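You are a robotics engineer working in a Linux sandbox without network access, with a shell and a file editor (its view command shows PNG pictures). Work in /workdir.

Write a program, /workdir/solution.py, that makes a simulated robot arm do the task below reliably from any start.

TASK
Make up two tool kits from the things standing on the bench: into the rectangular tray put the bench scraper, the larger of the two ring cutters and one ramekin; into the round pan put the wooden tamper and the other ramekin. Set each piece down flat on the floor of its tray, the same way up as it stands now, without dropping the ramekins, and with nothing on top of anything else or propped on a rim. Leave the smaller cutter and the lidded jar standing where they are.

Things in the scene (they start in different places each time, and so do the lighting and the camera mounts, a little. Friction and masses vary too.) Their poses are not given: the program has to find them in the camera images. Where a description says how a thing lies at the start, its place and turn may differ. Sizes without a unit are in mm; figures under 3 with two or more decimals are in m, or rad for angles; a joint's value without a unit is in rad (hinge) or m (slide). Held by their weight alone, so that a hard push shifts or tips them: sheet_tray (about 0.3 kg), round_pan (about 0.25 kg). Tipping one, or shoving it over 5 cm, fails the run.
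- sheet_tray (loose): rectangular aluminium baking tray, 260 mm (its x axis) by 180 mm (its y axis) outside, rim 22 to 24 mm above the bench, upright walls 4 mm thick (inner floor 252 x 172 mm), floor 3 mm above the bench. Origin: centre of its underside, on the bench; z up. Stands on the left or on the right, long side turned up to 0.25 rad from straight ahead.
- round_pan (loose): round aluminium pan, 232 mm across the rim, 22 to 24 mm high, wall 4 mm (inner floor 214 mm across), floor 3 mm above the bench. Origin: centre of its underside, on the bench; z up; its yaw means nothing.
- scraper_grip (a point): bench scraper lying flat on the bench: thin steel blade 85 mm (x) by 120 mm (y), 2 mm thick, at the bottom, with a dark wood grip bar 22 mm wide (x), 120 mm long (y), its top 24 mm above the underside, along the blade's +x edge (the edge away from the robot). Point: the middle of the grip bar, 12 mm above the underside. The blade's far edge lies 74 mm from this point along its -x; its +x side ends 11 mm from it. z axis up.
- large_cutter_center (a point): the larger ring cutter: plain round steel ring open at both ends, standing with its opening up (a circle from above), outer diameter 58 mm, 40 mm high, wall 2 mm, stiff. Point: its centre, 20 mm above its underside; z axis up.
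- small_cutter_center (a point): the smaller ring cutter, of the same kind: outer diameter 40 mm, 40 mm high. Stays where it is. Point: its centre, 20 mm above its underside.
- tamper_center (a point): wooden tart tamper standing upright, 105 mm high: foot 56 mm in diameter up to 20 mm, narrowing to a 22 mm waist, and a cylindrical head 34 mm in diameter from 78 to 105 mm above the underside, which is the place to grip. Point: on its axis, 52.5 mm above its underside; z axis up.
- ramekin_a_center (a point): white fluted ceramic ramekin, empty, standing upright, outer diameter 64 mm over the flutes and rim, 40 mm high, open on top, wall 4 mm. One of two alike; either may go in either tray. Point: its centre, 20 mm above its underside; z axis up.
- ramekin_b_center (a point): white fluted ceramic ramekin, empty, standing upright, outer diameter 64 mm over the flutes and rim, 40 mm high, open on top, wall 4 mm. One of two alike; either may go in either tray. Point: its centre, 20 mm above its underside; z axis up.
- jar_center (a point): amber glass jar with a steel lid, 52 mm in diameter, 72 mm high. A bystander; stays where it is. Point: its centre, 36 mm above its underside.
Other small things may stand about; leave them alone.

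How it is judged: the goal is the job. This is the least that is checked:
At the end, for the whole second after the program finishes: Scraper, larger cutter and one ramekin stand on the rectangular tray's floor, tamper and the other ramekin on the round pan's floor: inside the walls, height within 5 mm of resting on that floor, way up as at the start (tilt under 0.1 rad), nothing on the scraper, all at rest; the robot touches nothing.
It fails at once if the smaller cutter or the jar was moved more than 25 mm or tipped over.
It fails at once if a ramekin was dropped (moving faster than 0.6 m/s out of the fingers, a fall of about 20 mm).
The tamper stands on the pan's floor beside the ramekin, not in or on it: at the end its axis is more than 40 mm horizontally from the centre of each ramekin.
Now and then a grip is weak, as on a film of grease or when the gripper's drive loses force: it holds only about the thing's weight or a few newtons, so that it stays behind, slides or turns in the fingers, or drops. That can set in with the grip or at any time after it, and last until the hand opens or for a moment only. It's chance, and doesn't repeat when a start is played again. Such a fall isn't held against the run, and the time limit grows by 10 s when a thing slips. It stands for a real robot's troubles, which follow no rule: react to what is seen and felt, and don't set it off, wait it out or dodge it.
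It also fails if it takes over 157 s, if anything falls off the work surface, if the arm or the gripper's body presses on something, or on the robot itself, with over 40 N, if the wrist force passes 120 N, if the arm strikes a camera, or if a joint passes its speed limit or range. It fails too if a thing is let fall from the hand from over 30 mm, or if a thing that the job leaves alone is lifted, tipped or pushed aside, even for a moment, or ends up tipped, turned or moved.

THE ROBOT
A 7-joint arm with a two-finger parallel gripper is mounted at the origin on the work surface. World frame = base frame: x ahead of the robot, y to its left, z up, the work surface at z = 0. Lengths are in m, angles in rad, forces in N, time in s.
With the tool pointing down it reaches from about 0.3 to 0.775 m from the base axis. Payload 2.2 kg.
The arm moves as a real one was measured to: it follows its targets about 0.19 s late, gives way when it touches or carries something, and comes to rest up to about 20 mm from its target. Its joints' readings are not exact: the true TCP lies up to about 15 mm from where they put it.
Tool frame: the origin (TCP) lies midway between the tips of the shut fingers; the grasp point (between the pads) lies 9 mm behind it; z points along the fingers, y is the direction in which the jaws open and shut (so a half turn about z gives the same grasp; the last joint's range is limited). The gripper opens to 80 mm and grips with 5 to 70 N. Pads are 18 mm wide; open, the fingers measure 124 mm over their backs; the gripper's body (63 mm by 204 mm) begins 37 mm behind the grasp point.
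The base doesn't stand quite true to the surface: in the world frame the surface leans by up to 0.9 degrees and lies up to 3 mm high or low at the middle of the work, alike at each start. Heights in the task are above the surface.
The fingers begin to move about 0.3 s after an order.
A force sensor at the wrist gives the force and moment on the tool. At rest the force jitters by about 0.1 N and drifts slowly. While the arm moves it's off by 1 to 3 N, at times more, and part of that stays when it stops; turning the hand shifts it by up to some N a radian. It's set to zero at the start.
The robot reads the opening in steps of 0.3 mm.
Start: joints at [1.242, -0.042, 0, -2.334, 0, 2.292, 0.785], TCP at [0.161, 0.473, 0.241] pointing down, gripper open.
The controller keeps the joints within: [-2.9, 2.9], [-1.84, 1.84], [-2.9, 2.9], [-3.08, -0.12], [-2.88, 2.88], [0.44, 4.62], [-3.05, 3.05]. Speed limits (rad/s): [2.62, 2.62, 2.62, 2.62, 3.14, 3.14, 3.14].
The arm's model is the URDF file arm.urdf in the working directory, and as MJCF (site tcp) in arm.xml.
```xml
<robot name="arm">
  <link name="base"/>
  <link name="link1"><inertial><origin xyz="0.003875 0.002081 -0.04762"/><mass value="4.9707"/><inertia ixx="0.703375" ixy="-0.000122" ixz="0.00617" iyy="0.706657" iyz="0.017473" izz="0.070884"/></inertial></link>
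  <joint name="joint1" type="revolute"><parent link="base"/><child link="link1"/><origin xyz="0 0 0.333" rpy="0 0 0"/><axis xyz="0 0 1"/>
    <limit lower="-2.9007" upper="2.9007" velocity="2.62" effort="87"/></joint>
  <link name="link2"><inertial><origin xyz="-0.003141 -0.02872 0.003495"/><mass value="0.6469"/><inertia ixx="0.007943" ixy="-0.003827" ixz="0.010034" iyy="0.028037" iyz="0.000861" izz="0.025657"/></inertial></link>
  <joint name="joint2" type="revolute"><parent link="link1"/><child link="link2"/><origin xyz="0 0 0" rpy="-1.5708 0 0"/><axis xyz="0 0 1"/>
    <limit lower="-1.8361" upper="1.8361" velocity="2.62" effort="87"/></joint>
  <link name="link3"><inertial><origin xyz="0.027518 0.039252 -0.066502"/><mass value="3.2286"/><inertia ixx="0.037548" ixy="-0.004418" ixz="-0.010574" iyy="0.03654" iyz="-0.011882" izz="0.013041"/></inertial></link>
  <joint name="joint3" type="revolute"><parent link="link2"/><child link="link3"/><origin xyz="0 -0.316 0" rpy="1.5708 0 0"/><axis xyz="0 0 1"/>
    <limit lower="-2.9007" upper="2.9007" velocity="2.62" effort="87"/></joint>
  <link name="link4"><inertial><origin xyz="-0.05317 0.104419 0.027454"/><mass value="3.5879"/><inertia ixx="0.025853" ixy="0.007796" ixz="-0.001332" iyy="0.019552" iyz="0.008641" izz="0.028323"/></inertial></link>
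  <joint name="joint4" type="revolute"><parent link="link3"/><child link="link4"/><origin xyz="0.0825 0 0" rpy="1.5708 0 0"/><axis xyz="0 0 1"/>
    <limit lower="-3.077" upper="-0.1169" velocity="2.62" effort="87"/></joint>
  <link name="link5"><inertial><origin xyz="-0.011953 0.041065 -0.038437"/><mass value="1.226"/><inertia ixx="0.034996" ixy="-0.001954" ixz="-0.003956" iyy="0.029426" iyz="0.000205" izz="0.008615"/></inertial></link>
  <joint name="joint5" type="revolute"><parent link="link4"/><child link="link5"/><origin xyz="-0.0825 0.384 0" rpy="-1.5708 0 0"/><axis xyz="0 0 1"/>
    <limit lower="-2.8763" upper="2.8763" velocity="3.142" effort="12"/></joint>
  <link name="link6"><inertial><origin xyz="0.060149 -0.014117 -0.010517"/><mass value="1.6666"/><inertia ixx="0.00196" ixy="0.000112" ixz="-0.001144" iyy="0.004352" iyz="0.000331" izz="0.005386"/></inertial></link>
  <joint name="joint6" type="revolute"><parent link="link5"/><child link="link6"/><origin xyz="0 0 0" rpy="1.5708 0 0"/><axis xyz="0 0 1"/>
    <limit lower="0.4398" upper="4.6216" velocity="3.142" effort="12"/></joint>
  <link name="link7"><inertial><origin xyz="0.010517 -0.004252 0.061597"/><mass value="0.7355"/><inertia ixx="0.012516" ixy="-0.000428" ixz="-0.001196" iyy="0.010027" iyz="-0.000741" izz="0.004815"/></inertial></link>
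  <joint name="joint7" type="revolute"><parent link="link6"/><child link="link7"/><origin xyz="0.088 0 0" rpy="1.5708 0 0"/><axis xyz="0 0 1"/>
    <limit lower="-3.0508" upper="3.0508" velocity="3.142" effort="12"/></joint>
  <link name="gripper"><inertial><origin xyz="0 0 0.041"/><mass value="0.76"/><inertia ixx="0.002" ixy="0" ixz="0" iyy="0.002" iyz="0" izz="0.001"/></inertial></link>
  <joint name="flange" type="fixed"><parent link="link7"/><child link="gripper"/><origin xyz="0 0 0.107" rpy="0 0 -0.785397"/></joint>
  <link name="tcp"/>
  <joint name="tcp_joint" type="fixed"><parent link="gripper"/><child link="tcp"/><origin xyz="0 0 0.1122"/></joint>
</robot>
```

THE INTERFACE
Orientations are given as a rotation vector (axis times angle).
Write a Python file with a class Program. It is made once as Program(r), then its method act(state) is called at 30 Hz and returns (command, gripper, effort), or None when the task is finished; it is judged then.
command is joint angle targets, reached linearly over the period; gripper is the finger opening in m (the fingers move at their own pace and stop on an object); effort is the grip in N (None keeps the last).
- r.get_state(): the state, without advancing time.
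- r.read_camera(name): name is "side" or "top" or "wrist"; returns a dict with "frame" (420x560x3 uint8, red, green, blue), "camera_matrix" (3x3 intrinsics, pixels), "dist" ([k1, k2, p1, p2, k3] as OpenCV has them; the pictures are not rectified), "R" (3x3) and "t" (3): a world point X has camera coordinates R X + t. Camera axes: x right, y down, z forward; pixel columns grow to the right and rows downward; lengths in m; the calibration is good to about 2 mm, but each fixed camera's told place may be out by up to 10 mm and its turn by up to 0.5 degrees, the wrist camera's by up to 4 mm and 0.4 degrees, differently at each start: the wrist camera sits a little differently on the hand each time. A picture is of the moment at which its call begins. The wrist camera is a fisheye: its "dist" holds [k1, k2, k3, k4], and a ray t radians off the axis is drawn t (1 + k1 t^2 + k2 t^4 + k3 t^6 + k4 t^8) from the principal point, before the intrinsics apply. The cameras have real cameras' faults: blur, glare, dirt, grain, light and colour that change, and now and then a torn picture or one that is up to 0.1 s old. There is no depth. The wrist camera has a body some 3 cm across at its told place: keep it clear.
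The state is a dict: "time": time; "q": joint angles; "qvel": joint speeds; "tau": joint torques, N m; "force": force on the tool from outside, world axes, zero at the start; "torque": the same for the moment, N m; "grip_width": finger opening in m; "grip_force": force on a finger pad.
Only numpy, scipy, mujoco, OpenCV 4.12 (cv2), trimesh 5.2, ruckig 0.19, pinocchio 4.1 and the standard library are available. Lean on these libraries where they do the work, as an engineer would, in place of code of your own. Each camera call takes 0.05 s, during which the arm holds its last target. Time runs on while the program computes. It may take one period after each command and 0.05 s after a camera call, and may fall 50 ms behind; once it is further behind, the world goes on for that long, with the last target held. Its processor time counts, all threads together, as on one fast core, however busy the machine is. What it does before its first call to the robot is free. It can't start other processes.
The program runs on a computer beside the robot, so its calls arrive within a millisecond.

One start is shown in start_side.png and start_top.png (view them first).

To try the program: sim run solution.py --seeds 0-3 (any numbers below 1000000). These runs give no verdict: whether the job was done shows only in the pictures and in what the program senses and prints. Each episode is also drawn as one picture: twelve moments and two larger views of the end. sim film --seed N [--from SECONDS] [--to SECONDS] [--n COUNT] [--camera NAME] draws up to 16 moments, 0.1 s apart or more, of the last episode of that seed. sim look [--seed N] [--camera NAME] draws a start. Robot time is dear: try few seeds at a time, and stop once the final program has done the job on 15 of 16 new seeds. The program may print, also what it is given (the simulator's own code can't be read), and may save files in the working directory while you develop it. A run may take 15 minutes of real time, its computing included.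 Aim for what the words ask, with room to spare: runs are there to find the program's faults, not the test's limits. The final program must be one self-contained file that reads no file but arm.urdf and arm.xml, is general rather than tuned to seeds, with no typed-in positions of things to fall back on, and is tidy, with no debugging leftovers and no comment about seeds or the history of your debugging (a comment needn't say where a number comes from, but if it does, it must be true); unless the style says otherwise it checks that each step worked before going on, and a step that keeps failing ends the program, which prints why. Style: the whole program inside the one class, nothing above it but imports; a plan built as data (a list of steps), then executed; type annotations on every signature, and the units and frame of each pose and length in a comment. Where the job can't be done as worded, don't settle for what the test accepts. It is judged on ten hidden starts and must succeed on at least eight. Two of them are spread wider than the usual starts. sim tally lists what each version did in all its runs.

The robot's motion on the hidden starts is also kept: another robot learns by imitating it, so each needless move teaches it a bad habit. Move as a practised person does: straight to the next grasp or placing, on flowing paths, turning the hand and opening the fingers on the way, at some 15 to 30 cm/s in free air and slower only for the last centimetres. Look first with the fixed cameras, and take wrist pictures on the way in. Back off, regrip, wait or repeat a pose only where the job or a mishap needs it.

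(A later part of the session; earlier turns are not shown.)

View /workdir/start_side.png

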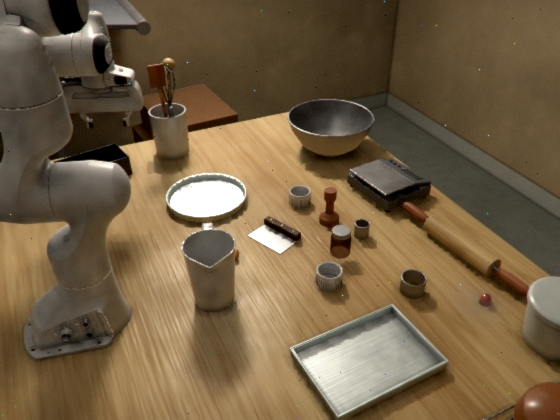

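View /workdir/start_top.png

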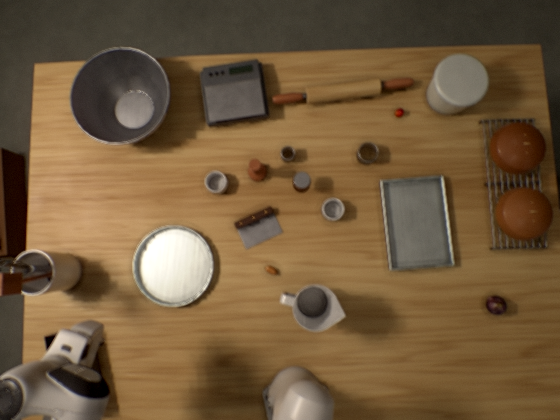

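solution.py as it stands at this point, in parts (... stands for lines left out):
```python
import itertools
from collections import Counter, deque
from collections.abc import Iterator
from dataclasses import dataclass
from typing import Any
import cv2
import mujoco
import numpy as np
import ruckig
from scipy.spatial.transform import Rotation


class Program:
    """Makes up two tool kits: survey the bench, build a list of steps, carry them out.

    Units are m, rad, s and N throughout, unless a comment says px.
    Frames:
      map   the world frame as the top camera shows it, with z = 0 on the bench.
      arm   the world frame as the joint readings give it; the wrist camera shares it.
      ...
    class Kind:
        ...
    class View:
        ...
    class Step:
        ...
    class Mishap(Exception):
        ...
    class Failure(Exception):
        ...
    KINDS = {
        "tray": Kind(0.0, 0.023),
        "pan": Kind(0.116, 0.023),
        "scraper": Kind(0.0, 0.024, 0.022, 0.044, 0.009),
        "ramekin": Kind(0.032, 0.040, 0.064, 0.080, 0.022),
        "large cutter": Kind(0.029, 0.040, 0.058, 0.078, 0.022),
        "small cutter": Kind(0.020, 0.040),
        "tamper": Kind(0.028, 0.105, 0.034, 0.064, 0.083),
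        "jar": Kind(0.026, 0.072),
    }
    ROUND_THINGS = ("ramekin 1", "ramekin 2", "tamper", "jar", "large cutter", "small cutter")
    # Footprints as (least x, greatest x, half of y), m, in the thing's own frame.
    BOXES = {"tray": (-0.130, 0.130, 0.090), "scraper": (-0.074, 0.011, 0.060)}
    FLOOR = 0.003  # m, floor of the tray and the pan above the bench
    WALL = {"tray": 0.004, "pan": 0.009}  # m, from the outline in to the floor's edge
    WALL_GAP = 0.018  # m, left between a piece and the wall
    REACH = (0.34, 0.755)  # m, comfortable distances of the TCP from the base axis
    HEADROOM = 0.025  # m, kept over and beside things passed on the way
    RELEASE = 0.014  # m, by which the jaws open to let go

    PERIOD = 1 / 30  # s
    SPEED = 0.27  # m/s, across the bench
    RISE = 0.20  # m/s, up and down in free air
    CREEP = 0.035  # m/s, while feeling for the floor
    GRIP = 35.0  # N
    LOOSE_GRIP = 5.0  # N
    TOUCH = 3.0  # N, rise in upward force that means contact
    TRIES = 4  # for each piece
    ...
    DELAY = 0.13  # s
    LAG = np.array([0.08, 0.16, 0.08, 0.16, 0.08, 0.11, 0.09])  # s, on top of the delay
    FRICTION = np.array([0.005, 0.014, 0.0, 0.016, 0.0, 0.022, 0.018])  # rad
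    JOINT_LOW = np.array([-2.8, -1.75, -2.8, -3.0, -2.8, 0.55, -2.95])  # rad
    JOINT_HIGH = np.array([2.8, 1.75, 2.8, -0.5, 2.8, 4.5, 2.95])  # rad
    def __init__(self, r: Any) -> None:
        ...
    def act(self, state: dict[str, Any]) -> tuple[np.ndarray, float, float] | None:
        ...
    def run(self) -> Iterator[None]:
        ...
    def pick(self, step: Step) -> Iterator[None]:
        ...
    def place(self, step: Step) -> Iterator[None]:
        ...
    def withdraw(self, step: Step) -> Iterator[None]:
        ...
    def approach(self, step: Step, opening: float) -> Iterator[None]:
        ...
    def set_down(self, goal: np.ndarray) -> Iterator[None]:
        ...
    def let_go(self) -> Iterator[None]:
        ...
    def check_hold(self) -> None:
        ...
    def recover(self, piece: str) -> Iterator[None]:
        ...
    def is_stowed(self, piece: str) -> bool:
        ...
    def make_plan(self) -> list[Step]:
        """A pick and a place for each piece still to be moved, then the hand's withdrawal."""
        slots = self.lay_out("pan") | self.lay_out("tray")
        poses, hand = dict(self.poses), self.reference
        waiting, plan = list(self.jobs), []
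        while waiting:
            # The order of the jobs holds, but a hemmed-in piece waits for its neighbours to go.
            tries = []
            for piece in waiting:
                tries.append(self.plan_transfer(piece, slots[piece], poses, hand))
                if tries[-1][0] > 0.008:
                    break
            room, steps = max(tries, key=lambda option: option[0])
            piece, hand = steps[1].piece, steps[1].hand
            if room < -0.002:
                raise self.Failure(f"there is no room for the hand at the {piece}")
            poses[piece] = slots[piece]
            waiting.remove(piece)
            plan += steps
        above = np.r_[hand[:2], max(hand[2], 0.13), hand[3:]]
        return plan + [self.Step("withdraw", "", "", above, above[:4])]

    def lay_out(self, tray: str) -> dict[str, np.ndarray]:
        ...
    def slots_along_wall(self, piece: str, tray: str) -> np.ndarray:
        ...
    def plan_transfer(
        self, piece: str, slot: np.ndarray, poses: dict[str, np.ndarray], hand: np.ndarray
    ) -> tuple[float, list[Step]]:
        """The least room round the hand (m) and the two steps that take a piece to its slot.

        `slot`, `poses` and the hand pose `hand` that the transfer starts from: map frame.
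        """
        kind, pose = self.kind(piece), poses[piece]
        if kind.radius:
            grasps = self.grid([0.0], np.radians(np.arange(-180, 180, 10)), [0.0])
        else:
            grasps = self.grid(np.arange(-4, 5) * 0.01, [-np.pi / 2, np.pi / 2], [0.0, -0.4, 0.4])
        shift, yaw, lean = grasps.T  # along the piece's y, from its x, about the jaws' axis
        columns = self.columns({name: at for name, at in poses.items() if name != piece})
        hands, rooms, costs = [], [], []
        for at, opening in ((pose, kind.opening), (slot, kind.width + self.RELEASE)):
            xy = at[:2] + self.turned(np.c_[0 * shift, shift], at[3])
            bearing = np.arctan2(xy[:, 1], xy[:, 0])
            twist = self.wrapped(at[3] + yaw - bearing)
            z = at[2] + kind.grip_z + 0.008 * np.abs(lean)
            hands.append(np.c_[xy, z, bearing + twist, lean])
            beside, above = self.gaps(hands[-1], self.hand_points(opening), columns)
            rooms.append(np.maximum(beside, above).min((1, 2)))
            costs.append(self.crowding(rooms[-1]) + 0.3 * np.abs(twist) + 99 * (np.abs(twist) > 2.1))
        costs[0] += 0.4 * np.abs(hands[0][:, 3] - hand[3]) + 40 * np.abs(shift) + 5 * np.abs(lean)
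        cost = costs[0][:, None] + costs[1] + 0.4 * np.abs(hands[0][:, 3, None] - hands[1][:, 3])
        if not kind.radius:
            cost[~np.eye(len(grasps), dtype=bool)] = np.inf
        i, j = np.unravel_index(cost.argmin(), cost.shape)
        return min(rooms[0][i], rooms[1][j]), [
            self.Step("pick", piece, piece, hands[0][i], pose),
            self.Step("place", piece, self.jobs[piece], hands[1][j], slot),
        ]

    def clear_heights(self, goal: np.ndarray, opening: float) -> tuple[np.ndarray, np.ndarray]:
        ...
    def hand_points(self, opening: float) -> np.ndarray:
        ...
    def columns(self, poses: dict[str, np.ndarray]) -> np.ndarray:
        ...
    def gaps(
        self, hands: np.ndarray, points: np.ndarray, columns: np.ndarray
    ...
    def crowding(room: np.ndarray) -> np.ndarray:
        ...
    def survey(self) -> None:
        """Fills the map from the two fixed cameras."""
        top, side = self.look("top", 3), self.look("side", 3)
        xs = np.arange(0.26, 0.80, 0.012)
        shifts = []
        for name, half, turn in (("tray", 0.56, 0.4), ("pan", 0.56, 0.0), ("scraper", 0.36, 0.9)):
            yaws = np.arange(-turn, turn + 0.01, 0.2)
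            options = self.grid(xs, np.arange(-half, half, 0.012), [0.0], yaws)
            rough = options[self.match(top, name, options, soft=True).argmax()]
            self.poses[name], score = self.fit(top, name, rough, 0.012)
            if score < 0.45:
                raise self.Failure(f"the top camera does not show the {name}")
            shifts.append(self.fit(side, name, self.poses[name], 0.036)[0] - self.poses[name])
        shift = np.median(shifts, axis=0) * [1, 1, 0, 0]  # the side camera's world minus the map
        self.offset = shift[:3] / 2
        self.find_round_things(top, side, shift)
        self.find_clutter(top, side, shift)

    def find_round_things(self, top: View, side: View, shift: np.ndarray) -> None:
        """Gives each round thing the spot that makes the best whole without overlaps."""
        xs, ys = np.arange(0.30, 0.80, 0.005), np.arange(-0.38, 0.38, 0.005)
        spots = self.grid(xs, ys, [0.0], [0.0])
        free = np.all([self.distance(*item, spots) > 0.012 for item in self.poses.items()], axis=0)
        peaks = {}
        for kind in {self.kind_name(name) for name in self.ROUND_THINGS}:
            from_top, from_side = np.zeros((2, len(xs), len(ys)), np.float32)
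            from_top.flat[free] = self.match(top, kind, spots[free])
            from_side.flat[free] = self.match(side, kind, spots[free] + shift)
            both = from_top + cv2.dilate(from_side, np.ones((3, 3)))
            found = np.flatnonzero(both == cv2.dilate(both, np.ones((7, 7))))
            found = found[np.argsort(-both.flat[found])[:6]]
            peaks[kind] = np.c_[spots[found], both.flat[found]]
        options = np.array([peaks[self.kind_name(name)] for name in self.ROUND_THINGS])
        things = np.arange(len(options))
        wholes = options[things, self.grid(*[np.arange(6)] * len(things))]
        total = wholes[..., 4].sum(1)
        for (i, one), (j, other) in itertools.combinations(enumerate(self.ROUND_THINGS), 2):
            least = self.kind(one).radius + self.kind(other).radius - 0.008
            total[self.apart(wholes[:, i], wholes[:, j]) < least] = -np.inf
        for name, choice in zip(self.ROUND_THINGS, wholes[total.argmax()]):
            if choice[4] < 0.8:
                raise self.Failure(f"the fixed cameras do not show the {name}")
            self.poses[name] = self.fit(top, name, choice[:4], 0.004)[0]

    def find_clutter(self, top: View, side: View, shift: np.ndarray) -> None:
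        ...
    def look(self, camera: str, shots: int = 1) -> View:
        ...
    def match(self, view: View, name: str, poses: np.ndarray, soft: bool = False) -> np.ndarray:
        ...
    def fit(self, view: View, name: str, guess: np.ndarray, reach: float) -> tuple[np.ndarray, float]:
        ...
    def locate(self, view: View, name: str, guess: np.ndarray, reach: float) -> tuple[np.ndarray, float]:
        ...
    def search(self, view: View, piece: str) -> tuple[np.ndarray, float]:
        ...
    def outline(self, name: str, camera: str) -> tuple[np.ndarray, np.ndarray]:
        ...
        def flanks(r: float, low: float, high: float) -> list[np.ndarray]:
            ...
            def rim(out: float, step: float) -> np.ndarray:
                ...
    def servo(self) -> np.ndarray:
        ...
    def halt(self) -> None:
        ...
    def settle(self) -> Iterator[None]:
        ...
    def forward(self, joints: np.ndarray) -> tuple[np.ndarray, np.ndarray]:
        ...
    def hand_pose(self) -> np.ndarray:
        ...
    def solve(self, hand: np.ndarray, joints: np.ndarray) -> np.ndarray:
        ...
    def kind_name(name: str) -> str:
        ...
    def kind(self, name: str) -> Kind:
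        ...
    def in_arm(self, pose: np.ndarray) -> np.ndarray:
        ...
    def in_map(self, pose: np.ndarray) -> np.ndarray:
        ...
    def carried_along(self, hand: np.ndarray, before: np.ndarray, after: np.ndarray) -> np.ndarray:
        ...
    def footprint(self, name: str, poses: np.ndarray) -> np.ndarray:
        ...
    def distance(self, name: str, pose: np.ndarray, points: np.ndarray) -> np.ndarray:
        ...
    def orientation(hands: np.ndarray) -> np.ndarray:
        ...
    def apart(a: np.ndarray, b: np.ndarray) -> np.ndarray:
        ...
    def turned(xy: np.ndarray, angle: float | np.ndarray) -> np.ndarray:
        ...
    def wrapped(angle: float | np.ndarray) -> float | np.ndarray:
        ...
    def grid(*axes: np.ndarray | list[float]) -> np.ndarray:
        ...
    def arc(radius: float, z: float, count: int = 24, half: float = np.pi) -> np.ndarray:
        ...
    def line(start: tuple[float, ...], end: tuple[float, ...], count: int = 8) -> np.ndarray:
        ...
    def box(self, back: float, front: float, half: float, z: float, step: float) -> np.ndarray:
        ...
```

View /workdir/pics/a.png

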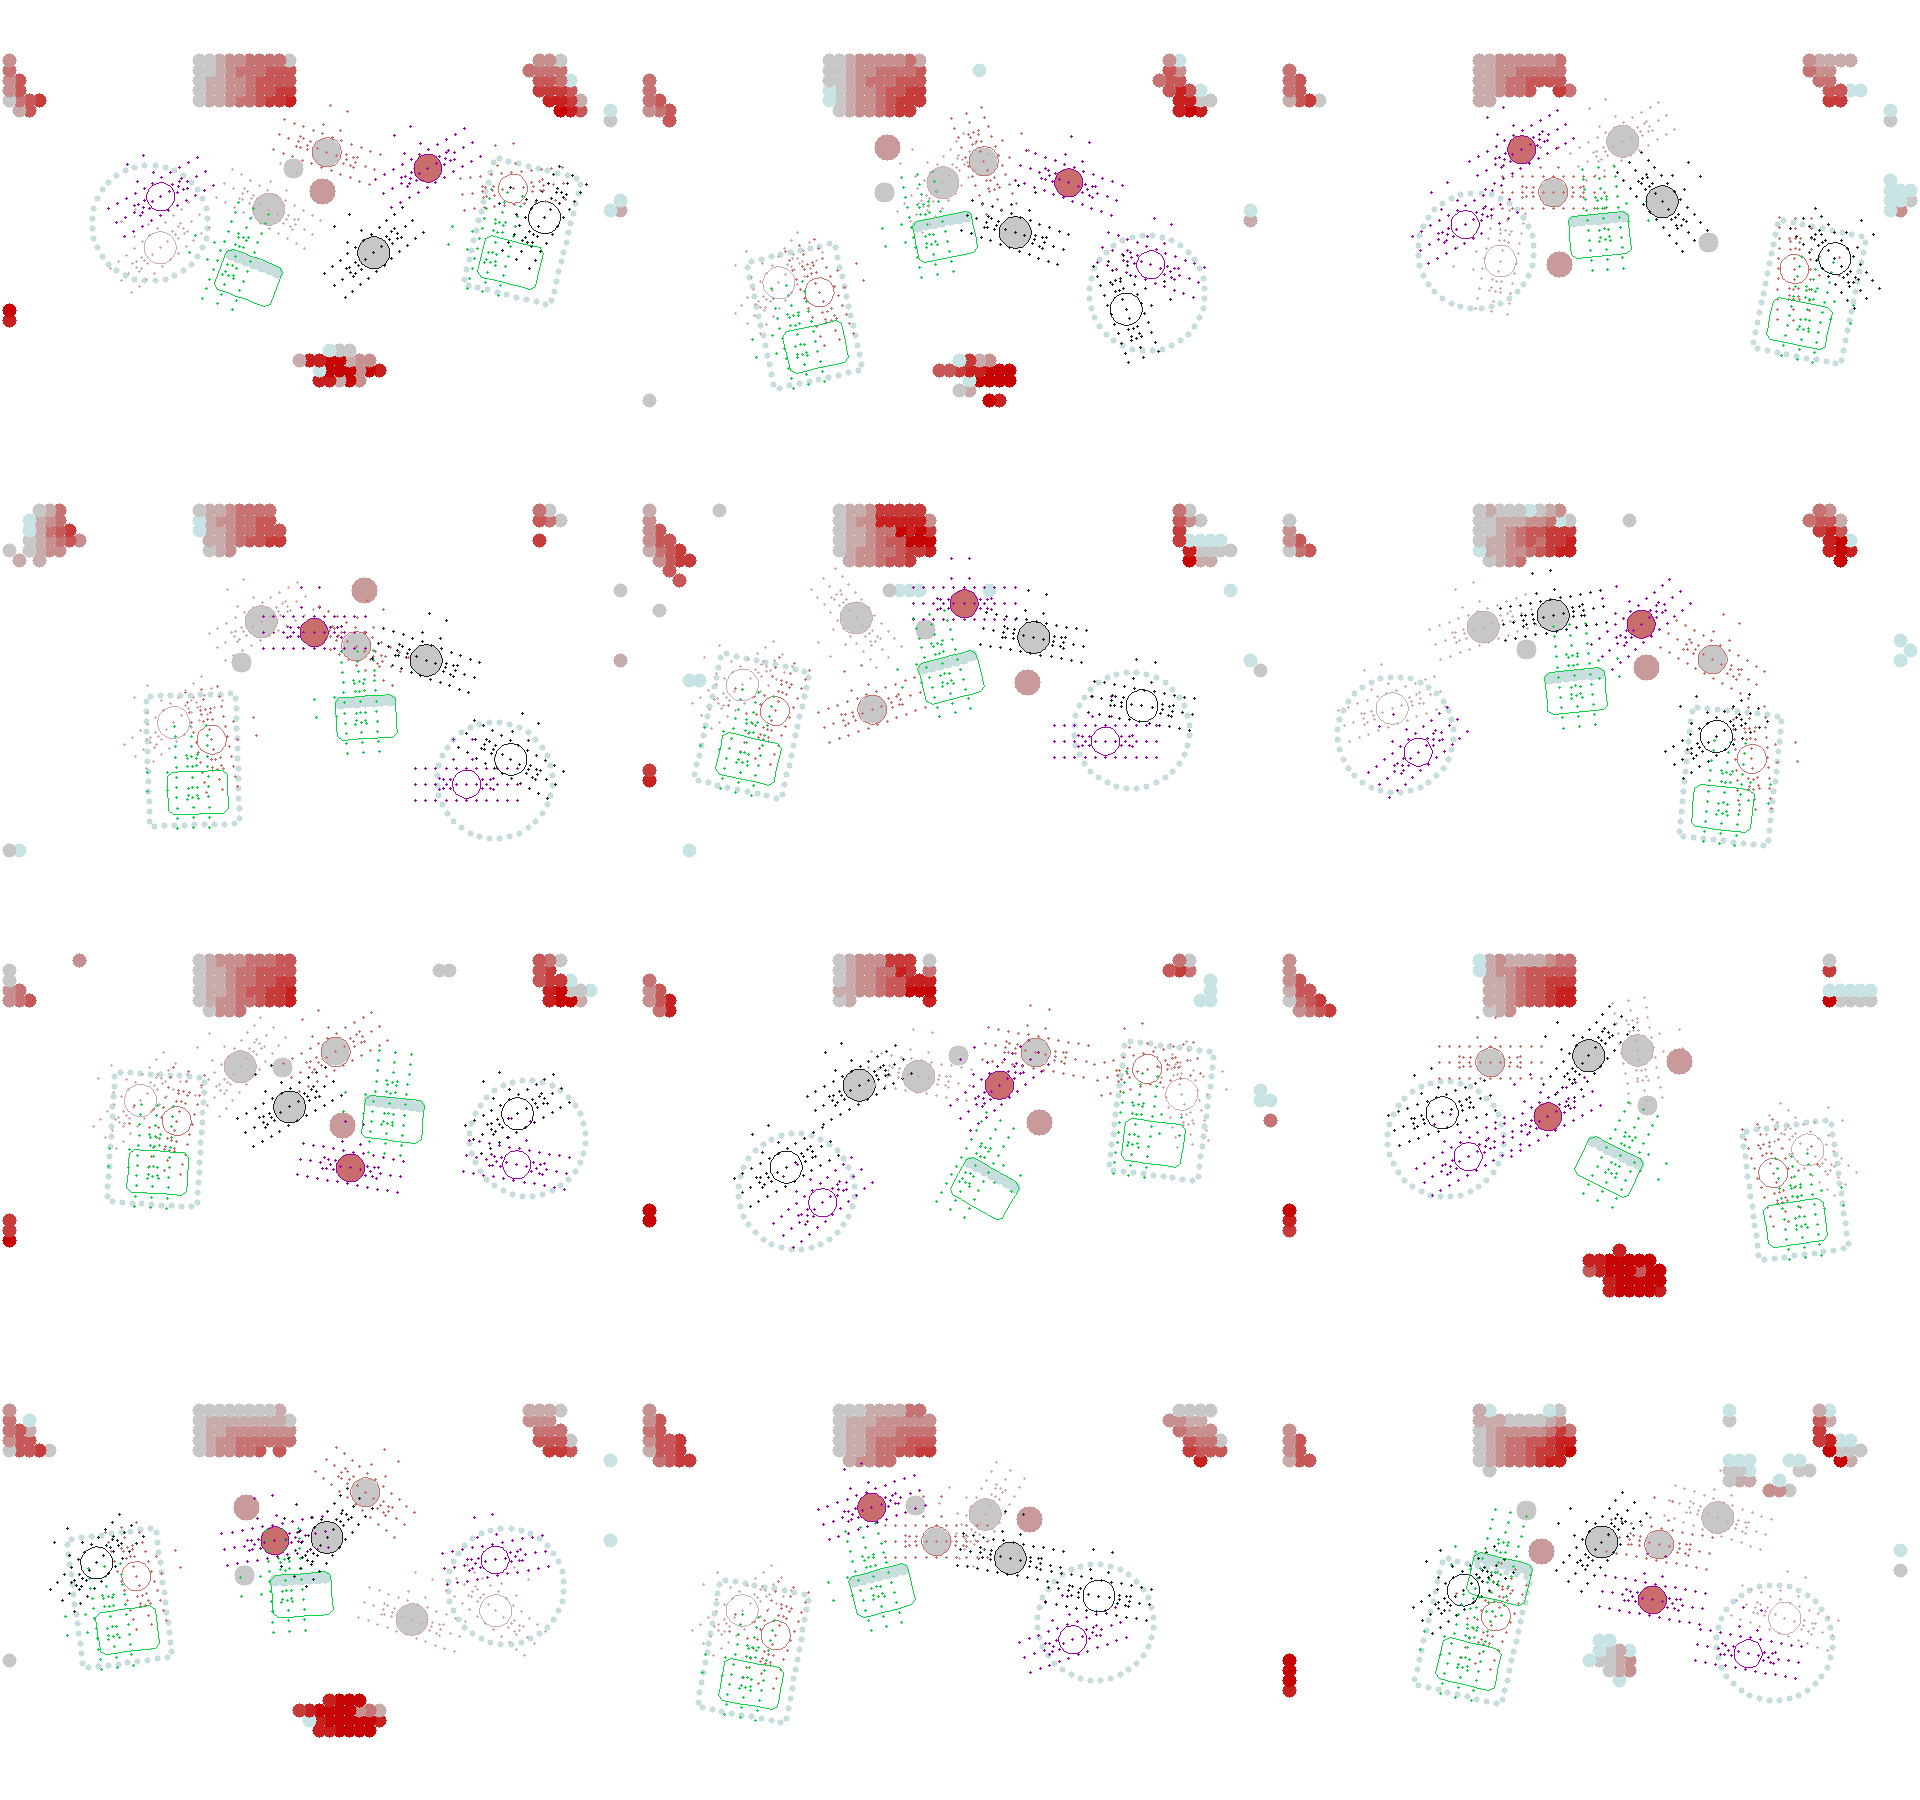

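```bash
cd /workdir; python3 - <<'E'
s=open('solution.py').read()
a=s.index("        xs = np.arange(0.26, 0.80, 0.012)");b=s.index("        shift = np.median(shifts")
s=s[:a]+'''        shifts = [
            self.find_flat_thing(top, side, name, turn)
            for name, turn in (("tray", 0.4), ("pan", 0.0), ("scraper", 0.9))
        ]
'''+s[b:]
s=s.replace('''    def find_round_things(''','''    def find_flat_thing(self, top: View, side: View, name: str, turn: float) -> np.ndarray:
        """Maps a thing that is turned by up to `turn` rad; returns its pose as the side camera
        has it minus its pose in the map."""
        xs, ys = np.arange(0.26, 0.76, 0.012), np.arange(-0.56, 0.56, 0.012)
        options = self.grid(xs, ys, [0.0], np.arange(-turn, turn + 0.01, 0.2))
        for other, pose in self.poses.items():
            options = options[self.distance(other, pose, options) > 0.01]
        scores, fits = self.match(top, name, options, soft=True), []
        for _ in range(8):
            rough = options[scores.argmax()]
            scores[self.apart(options, rough) < 0.03] = -np.inf
            pose, from_top = self.fit(top, name, rough, 0.012)
            shifted, from_side = self.fit(side, name, pose, 0.036)
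            fits.append((from_top + from_side, pose, shifted))
        score, self.poses[name], shifted = max(fits, key=lambda fit: fit[0])
        if score < 1.0:
            raise self.Failure(f"the fixed cameras do not show the {name}")
        return shifted - self.poses[name]

    def find_round_things(''')
s=s.replace("kind.width + self.RELEASE)):","kind.width + self.RELEASE / 2)):").replace("RELEASE = 0.014","RELEASE = 0.012").replace("40 * np.abs(shift) + 5 *","100 * np.abs(shift) + 8 *").replace("tries[-1][0] > 0.008","tries[-1][0] > 0.006")
open('solution.py','w').write(s)
E
cat > dev/mk.py <<'E'
s=open('/workdir/solution.py').read().replace('class Program:','class Base:')
s+='''

import pickle,hashlib,time
class Spy:
    def __init__(s,r,o): s.r=r;s.o=o
    def get_state(s): return s.r.get_state()
    def read_camera(s,n):
        st=s.r.get_state();c=s.r.read_camera(n)
        if s.o.f is None:
            h=hashlib.md5(c['t'].tobytes()).hexdigest()[:6];print('HASH',h);s.o.f=open(f'data/run_{h}.pkl','wb')
        s.o.put('pic',n,st,c);return c
class Program(Base):
    def __init__(s,r):
        s.f=None;super().__init__(Spy(r,s))
    def put(s,*a): pickle.dump(a,s.f);s.f.flush()
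    def act(s,st):
        c=super().act(st);s.put('tick',st,s.reference.copy(),s.target.copy(),s.hand_pose(),c,s.held);return c
    def locate(s,v,n,g,reach):
        r=super().locate(v,n,g,reach);s.put('fix',n,g,reach,r,s.held,s.clock);return r
    def make_plan(s):
        p=super().make_plan();s.put('plan',dict(s.poses),[vars(x) for x in p],s.clutter);return p
    def pick(s,step):
        yield from super().pick(step);print('%.1f picked %s w=%.1f off'%(s.clock,step.piece,s.state['grip_width']*1000),(s.offset*1000).round(0),'err',((s.hand_pose()-s.target)*1000).round(0))
    def set_down(s,goal):
        yield from super().set_down(goal);print('%.1f down eff %d F %.1f w=%.1f off'%(s.clock,s.effort,s.state['force'][2],s.state['grip_width']*1000),(s.offset*1000).round(0),'err',((s.hand_pose()-goal)*1000).round(0))
    def place(s,step):
        yield from super().place(step);print('      seen-slot',((s.poses[step.piece]-step.rest)*1000).round(0))
'''
open('/workdir/dev/logged.py','w').write(s)
E
cat > dev/go.sh <<'E'
cd /workdir; python3 dev/mk.py; sim run dev/logged.py --seeds $1 > log; cat log
awk '/^seed [0-9]+:/{gsub(":","",$2);s=$2} /HASH/{print "mv data/run_"$2".pkl data/r"s".pkl"}' log | sh
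E
cd dev; OMP_NUM_THREADS=1 OPENBLAS_NUM_THREADS=1 python3 off.py; time sh go.sh 0
```

```text
0 1.08 0.03 dev 0.001 [('tam', 63), ('ram', 17), ('ram', 20), ('lar', 4), ('scr', 15), ('lar', 4)] 114
1 0.92 0.03 dev 0.001 [('tam', 63), ('ram', 15), ('ram', 8), ('lar', 20), ('scr', 14)] 109
2 1.08 0.05 dev 0.001 [('tam', 27), ('ram', 20), ('ram', 8), ('lar', 20), ('scr', 13)] 73
3 1.29 0.04 dev 0.001 [('tam', 43), ('ram', 23), ('ram', 8), ('lar', 20), ('scr', 14)] 71
4 1.27 0.04 dev 0.001 [('tam', 32), ('ram', 23), ('ram', 8), ('lar', 20), ('scr', 13)] 107
5 1.21 0.05 dev 0.001 [('tam', 36), ('ram', 20), ('ram', 8), ('lar', 22), ('scr', 15)] 80
6 1.15 0.04 dev 0.001 [('tam', 45), ('ram', 23), ('ram', 8), ('lar', 20), ('scr', 10)] 85
7 1.20 0.05 dev 0.002 [('tam', 43), ('ram', 23), ('ram', 20), ('lar', 4), ('scr', 21), ('lar', 4)] 64
8 1.17 0.02 dev 0.001 [('tam', 60), ('ram', 20), ('ram', 8), ('lar', 18), ('scr', 13)] 108
9 0.90 0.03 dev 0.001 [('tam', 40), ('ram', 15), ('ram', 8), ('lar', 20), ('scr', 14)] 108
10 0.78 0.02 dev 0.004 [('tam', 31), ('ram', 23), ('ram', 8), ('lar', 23), ('scr', 14)] 92
11 0.71 0.03 dev 0.001 [('tam', 59), ('ram', 23), ('ram', 8), ('lar', 20), ('scr', 13)] 101
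12 1.09 0.04 dev 0.001 [('tam', 34), ('ram', 20), ('ram', 8), ('lar', 20), ('scr', 14)] 109
13 1.07 0.03 dev 0.007 [('tam', 43), ('ram', 23), ('ram', 8), ('lar', 20), ('scr', 14)] 68
14 1.14 0.04 dev 0.001 [('tam', 43), ('ram', 23), ('ram', 8), ('lar', 25), ('scr', 15)] 81
15 1.19 0.04 dev 0.001 [('tam', 48), ('ram', 23), ('ram', 8), ('lar', 24), ('scr', 14)] 99
seed 0: ran (23.3 s, 0.22 s of it while the program computed)
  peaks (forces smoothed over 0.04 s; joint_speed as a share of its limit): {'wrist_N': 14.35, 'joint_speed': 0.39}
  printed:
    numpy/_core/_methods.py:235: RuntimeWarning: invalid value encountered in subtract
      return um.subtract(
    HASH ad8c5c
    6.0 picked tamper w=33.1 off [ -2. -14.   0.] err [ 1. -0.  5.  2.  4.]
    9.8 down eff 35 F 30.2 w=33.1 off [ 1. -7.  4.] err [-2. -2.  3.  4. -9.]
          seen-slot [-1. -6. -2.  0.]
    12.9 picked ramekin 2 w=60.9 off [-1. -6. -1.] err [ 6.  1.  7. -1.  4.]
    Stopped: could not line the ramekin 2 up with the pan.
seed 0 drawn, picture: /workdir/pics/film_18_0.png
1 run

real	1m39.762s
user	0m0.124s
sys	0m0.039s
```

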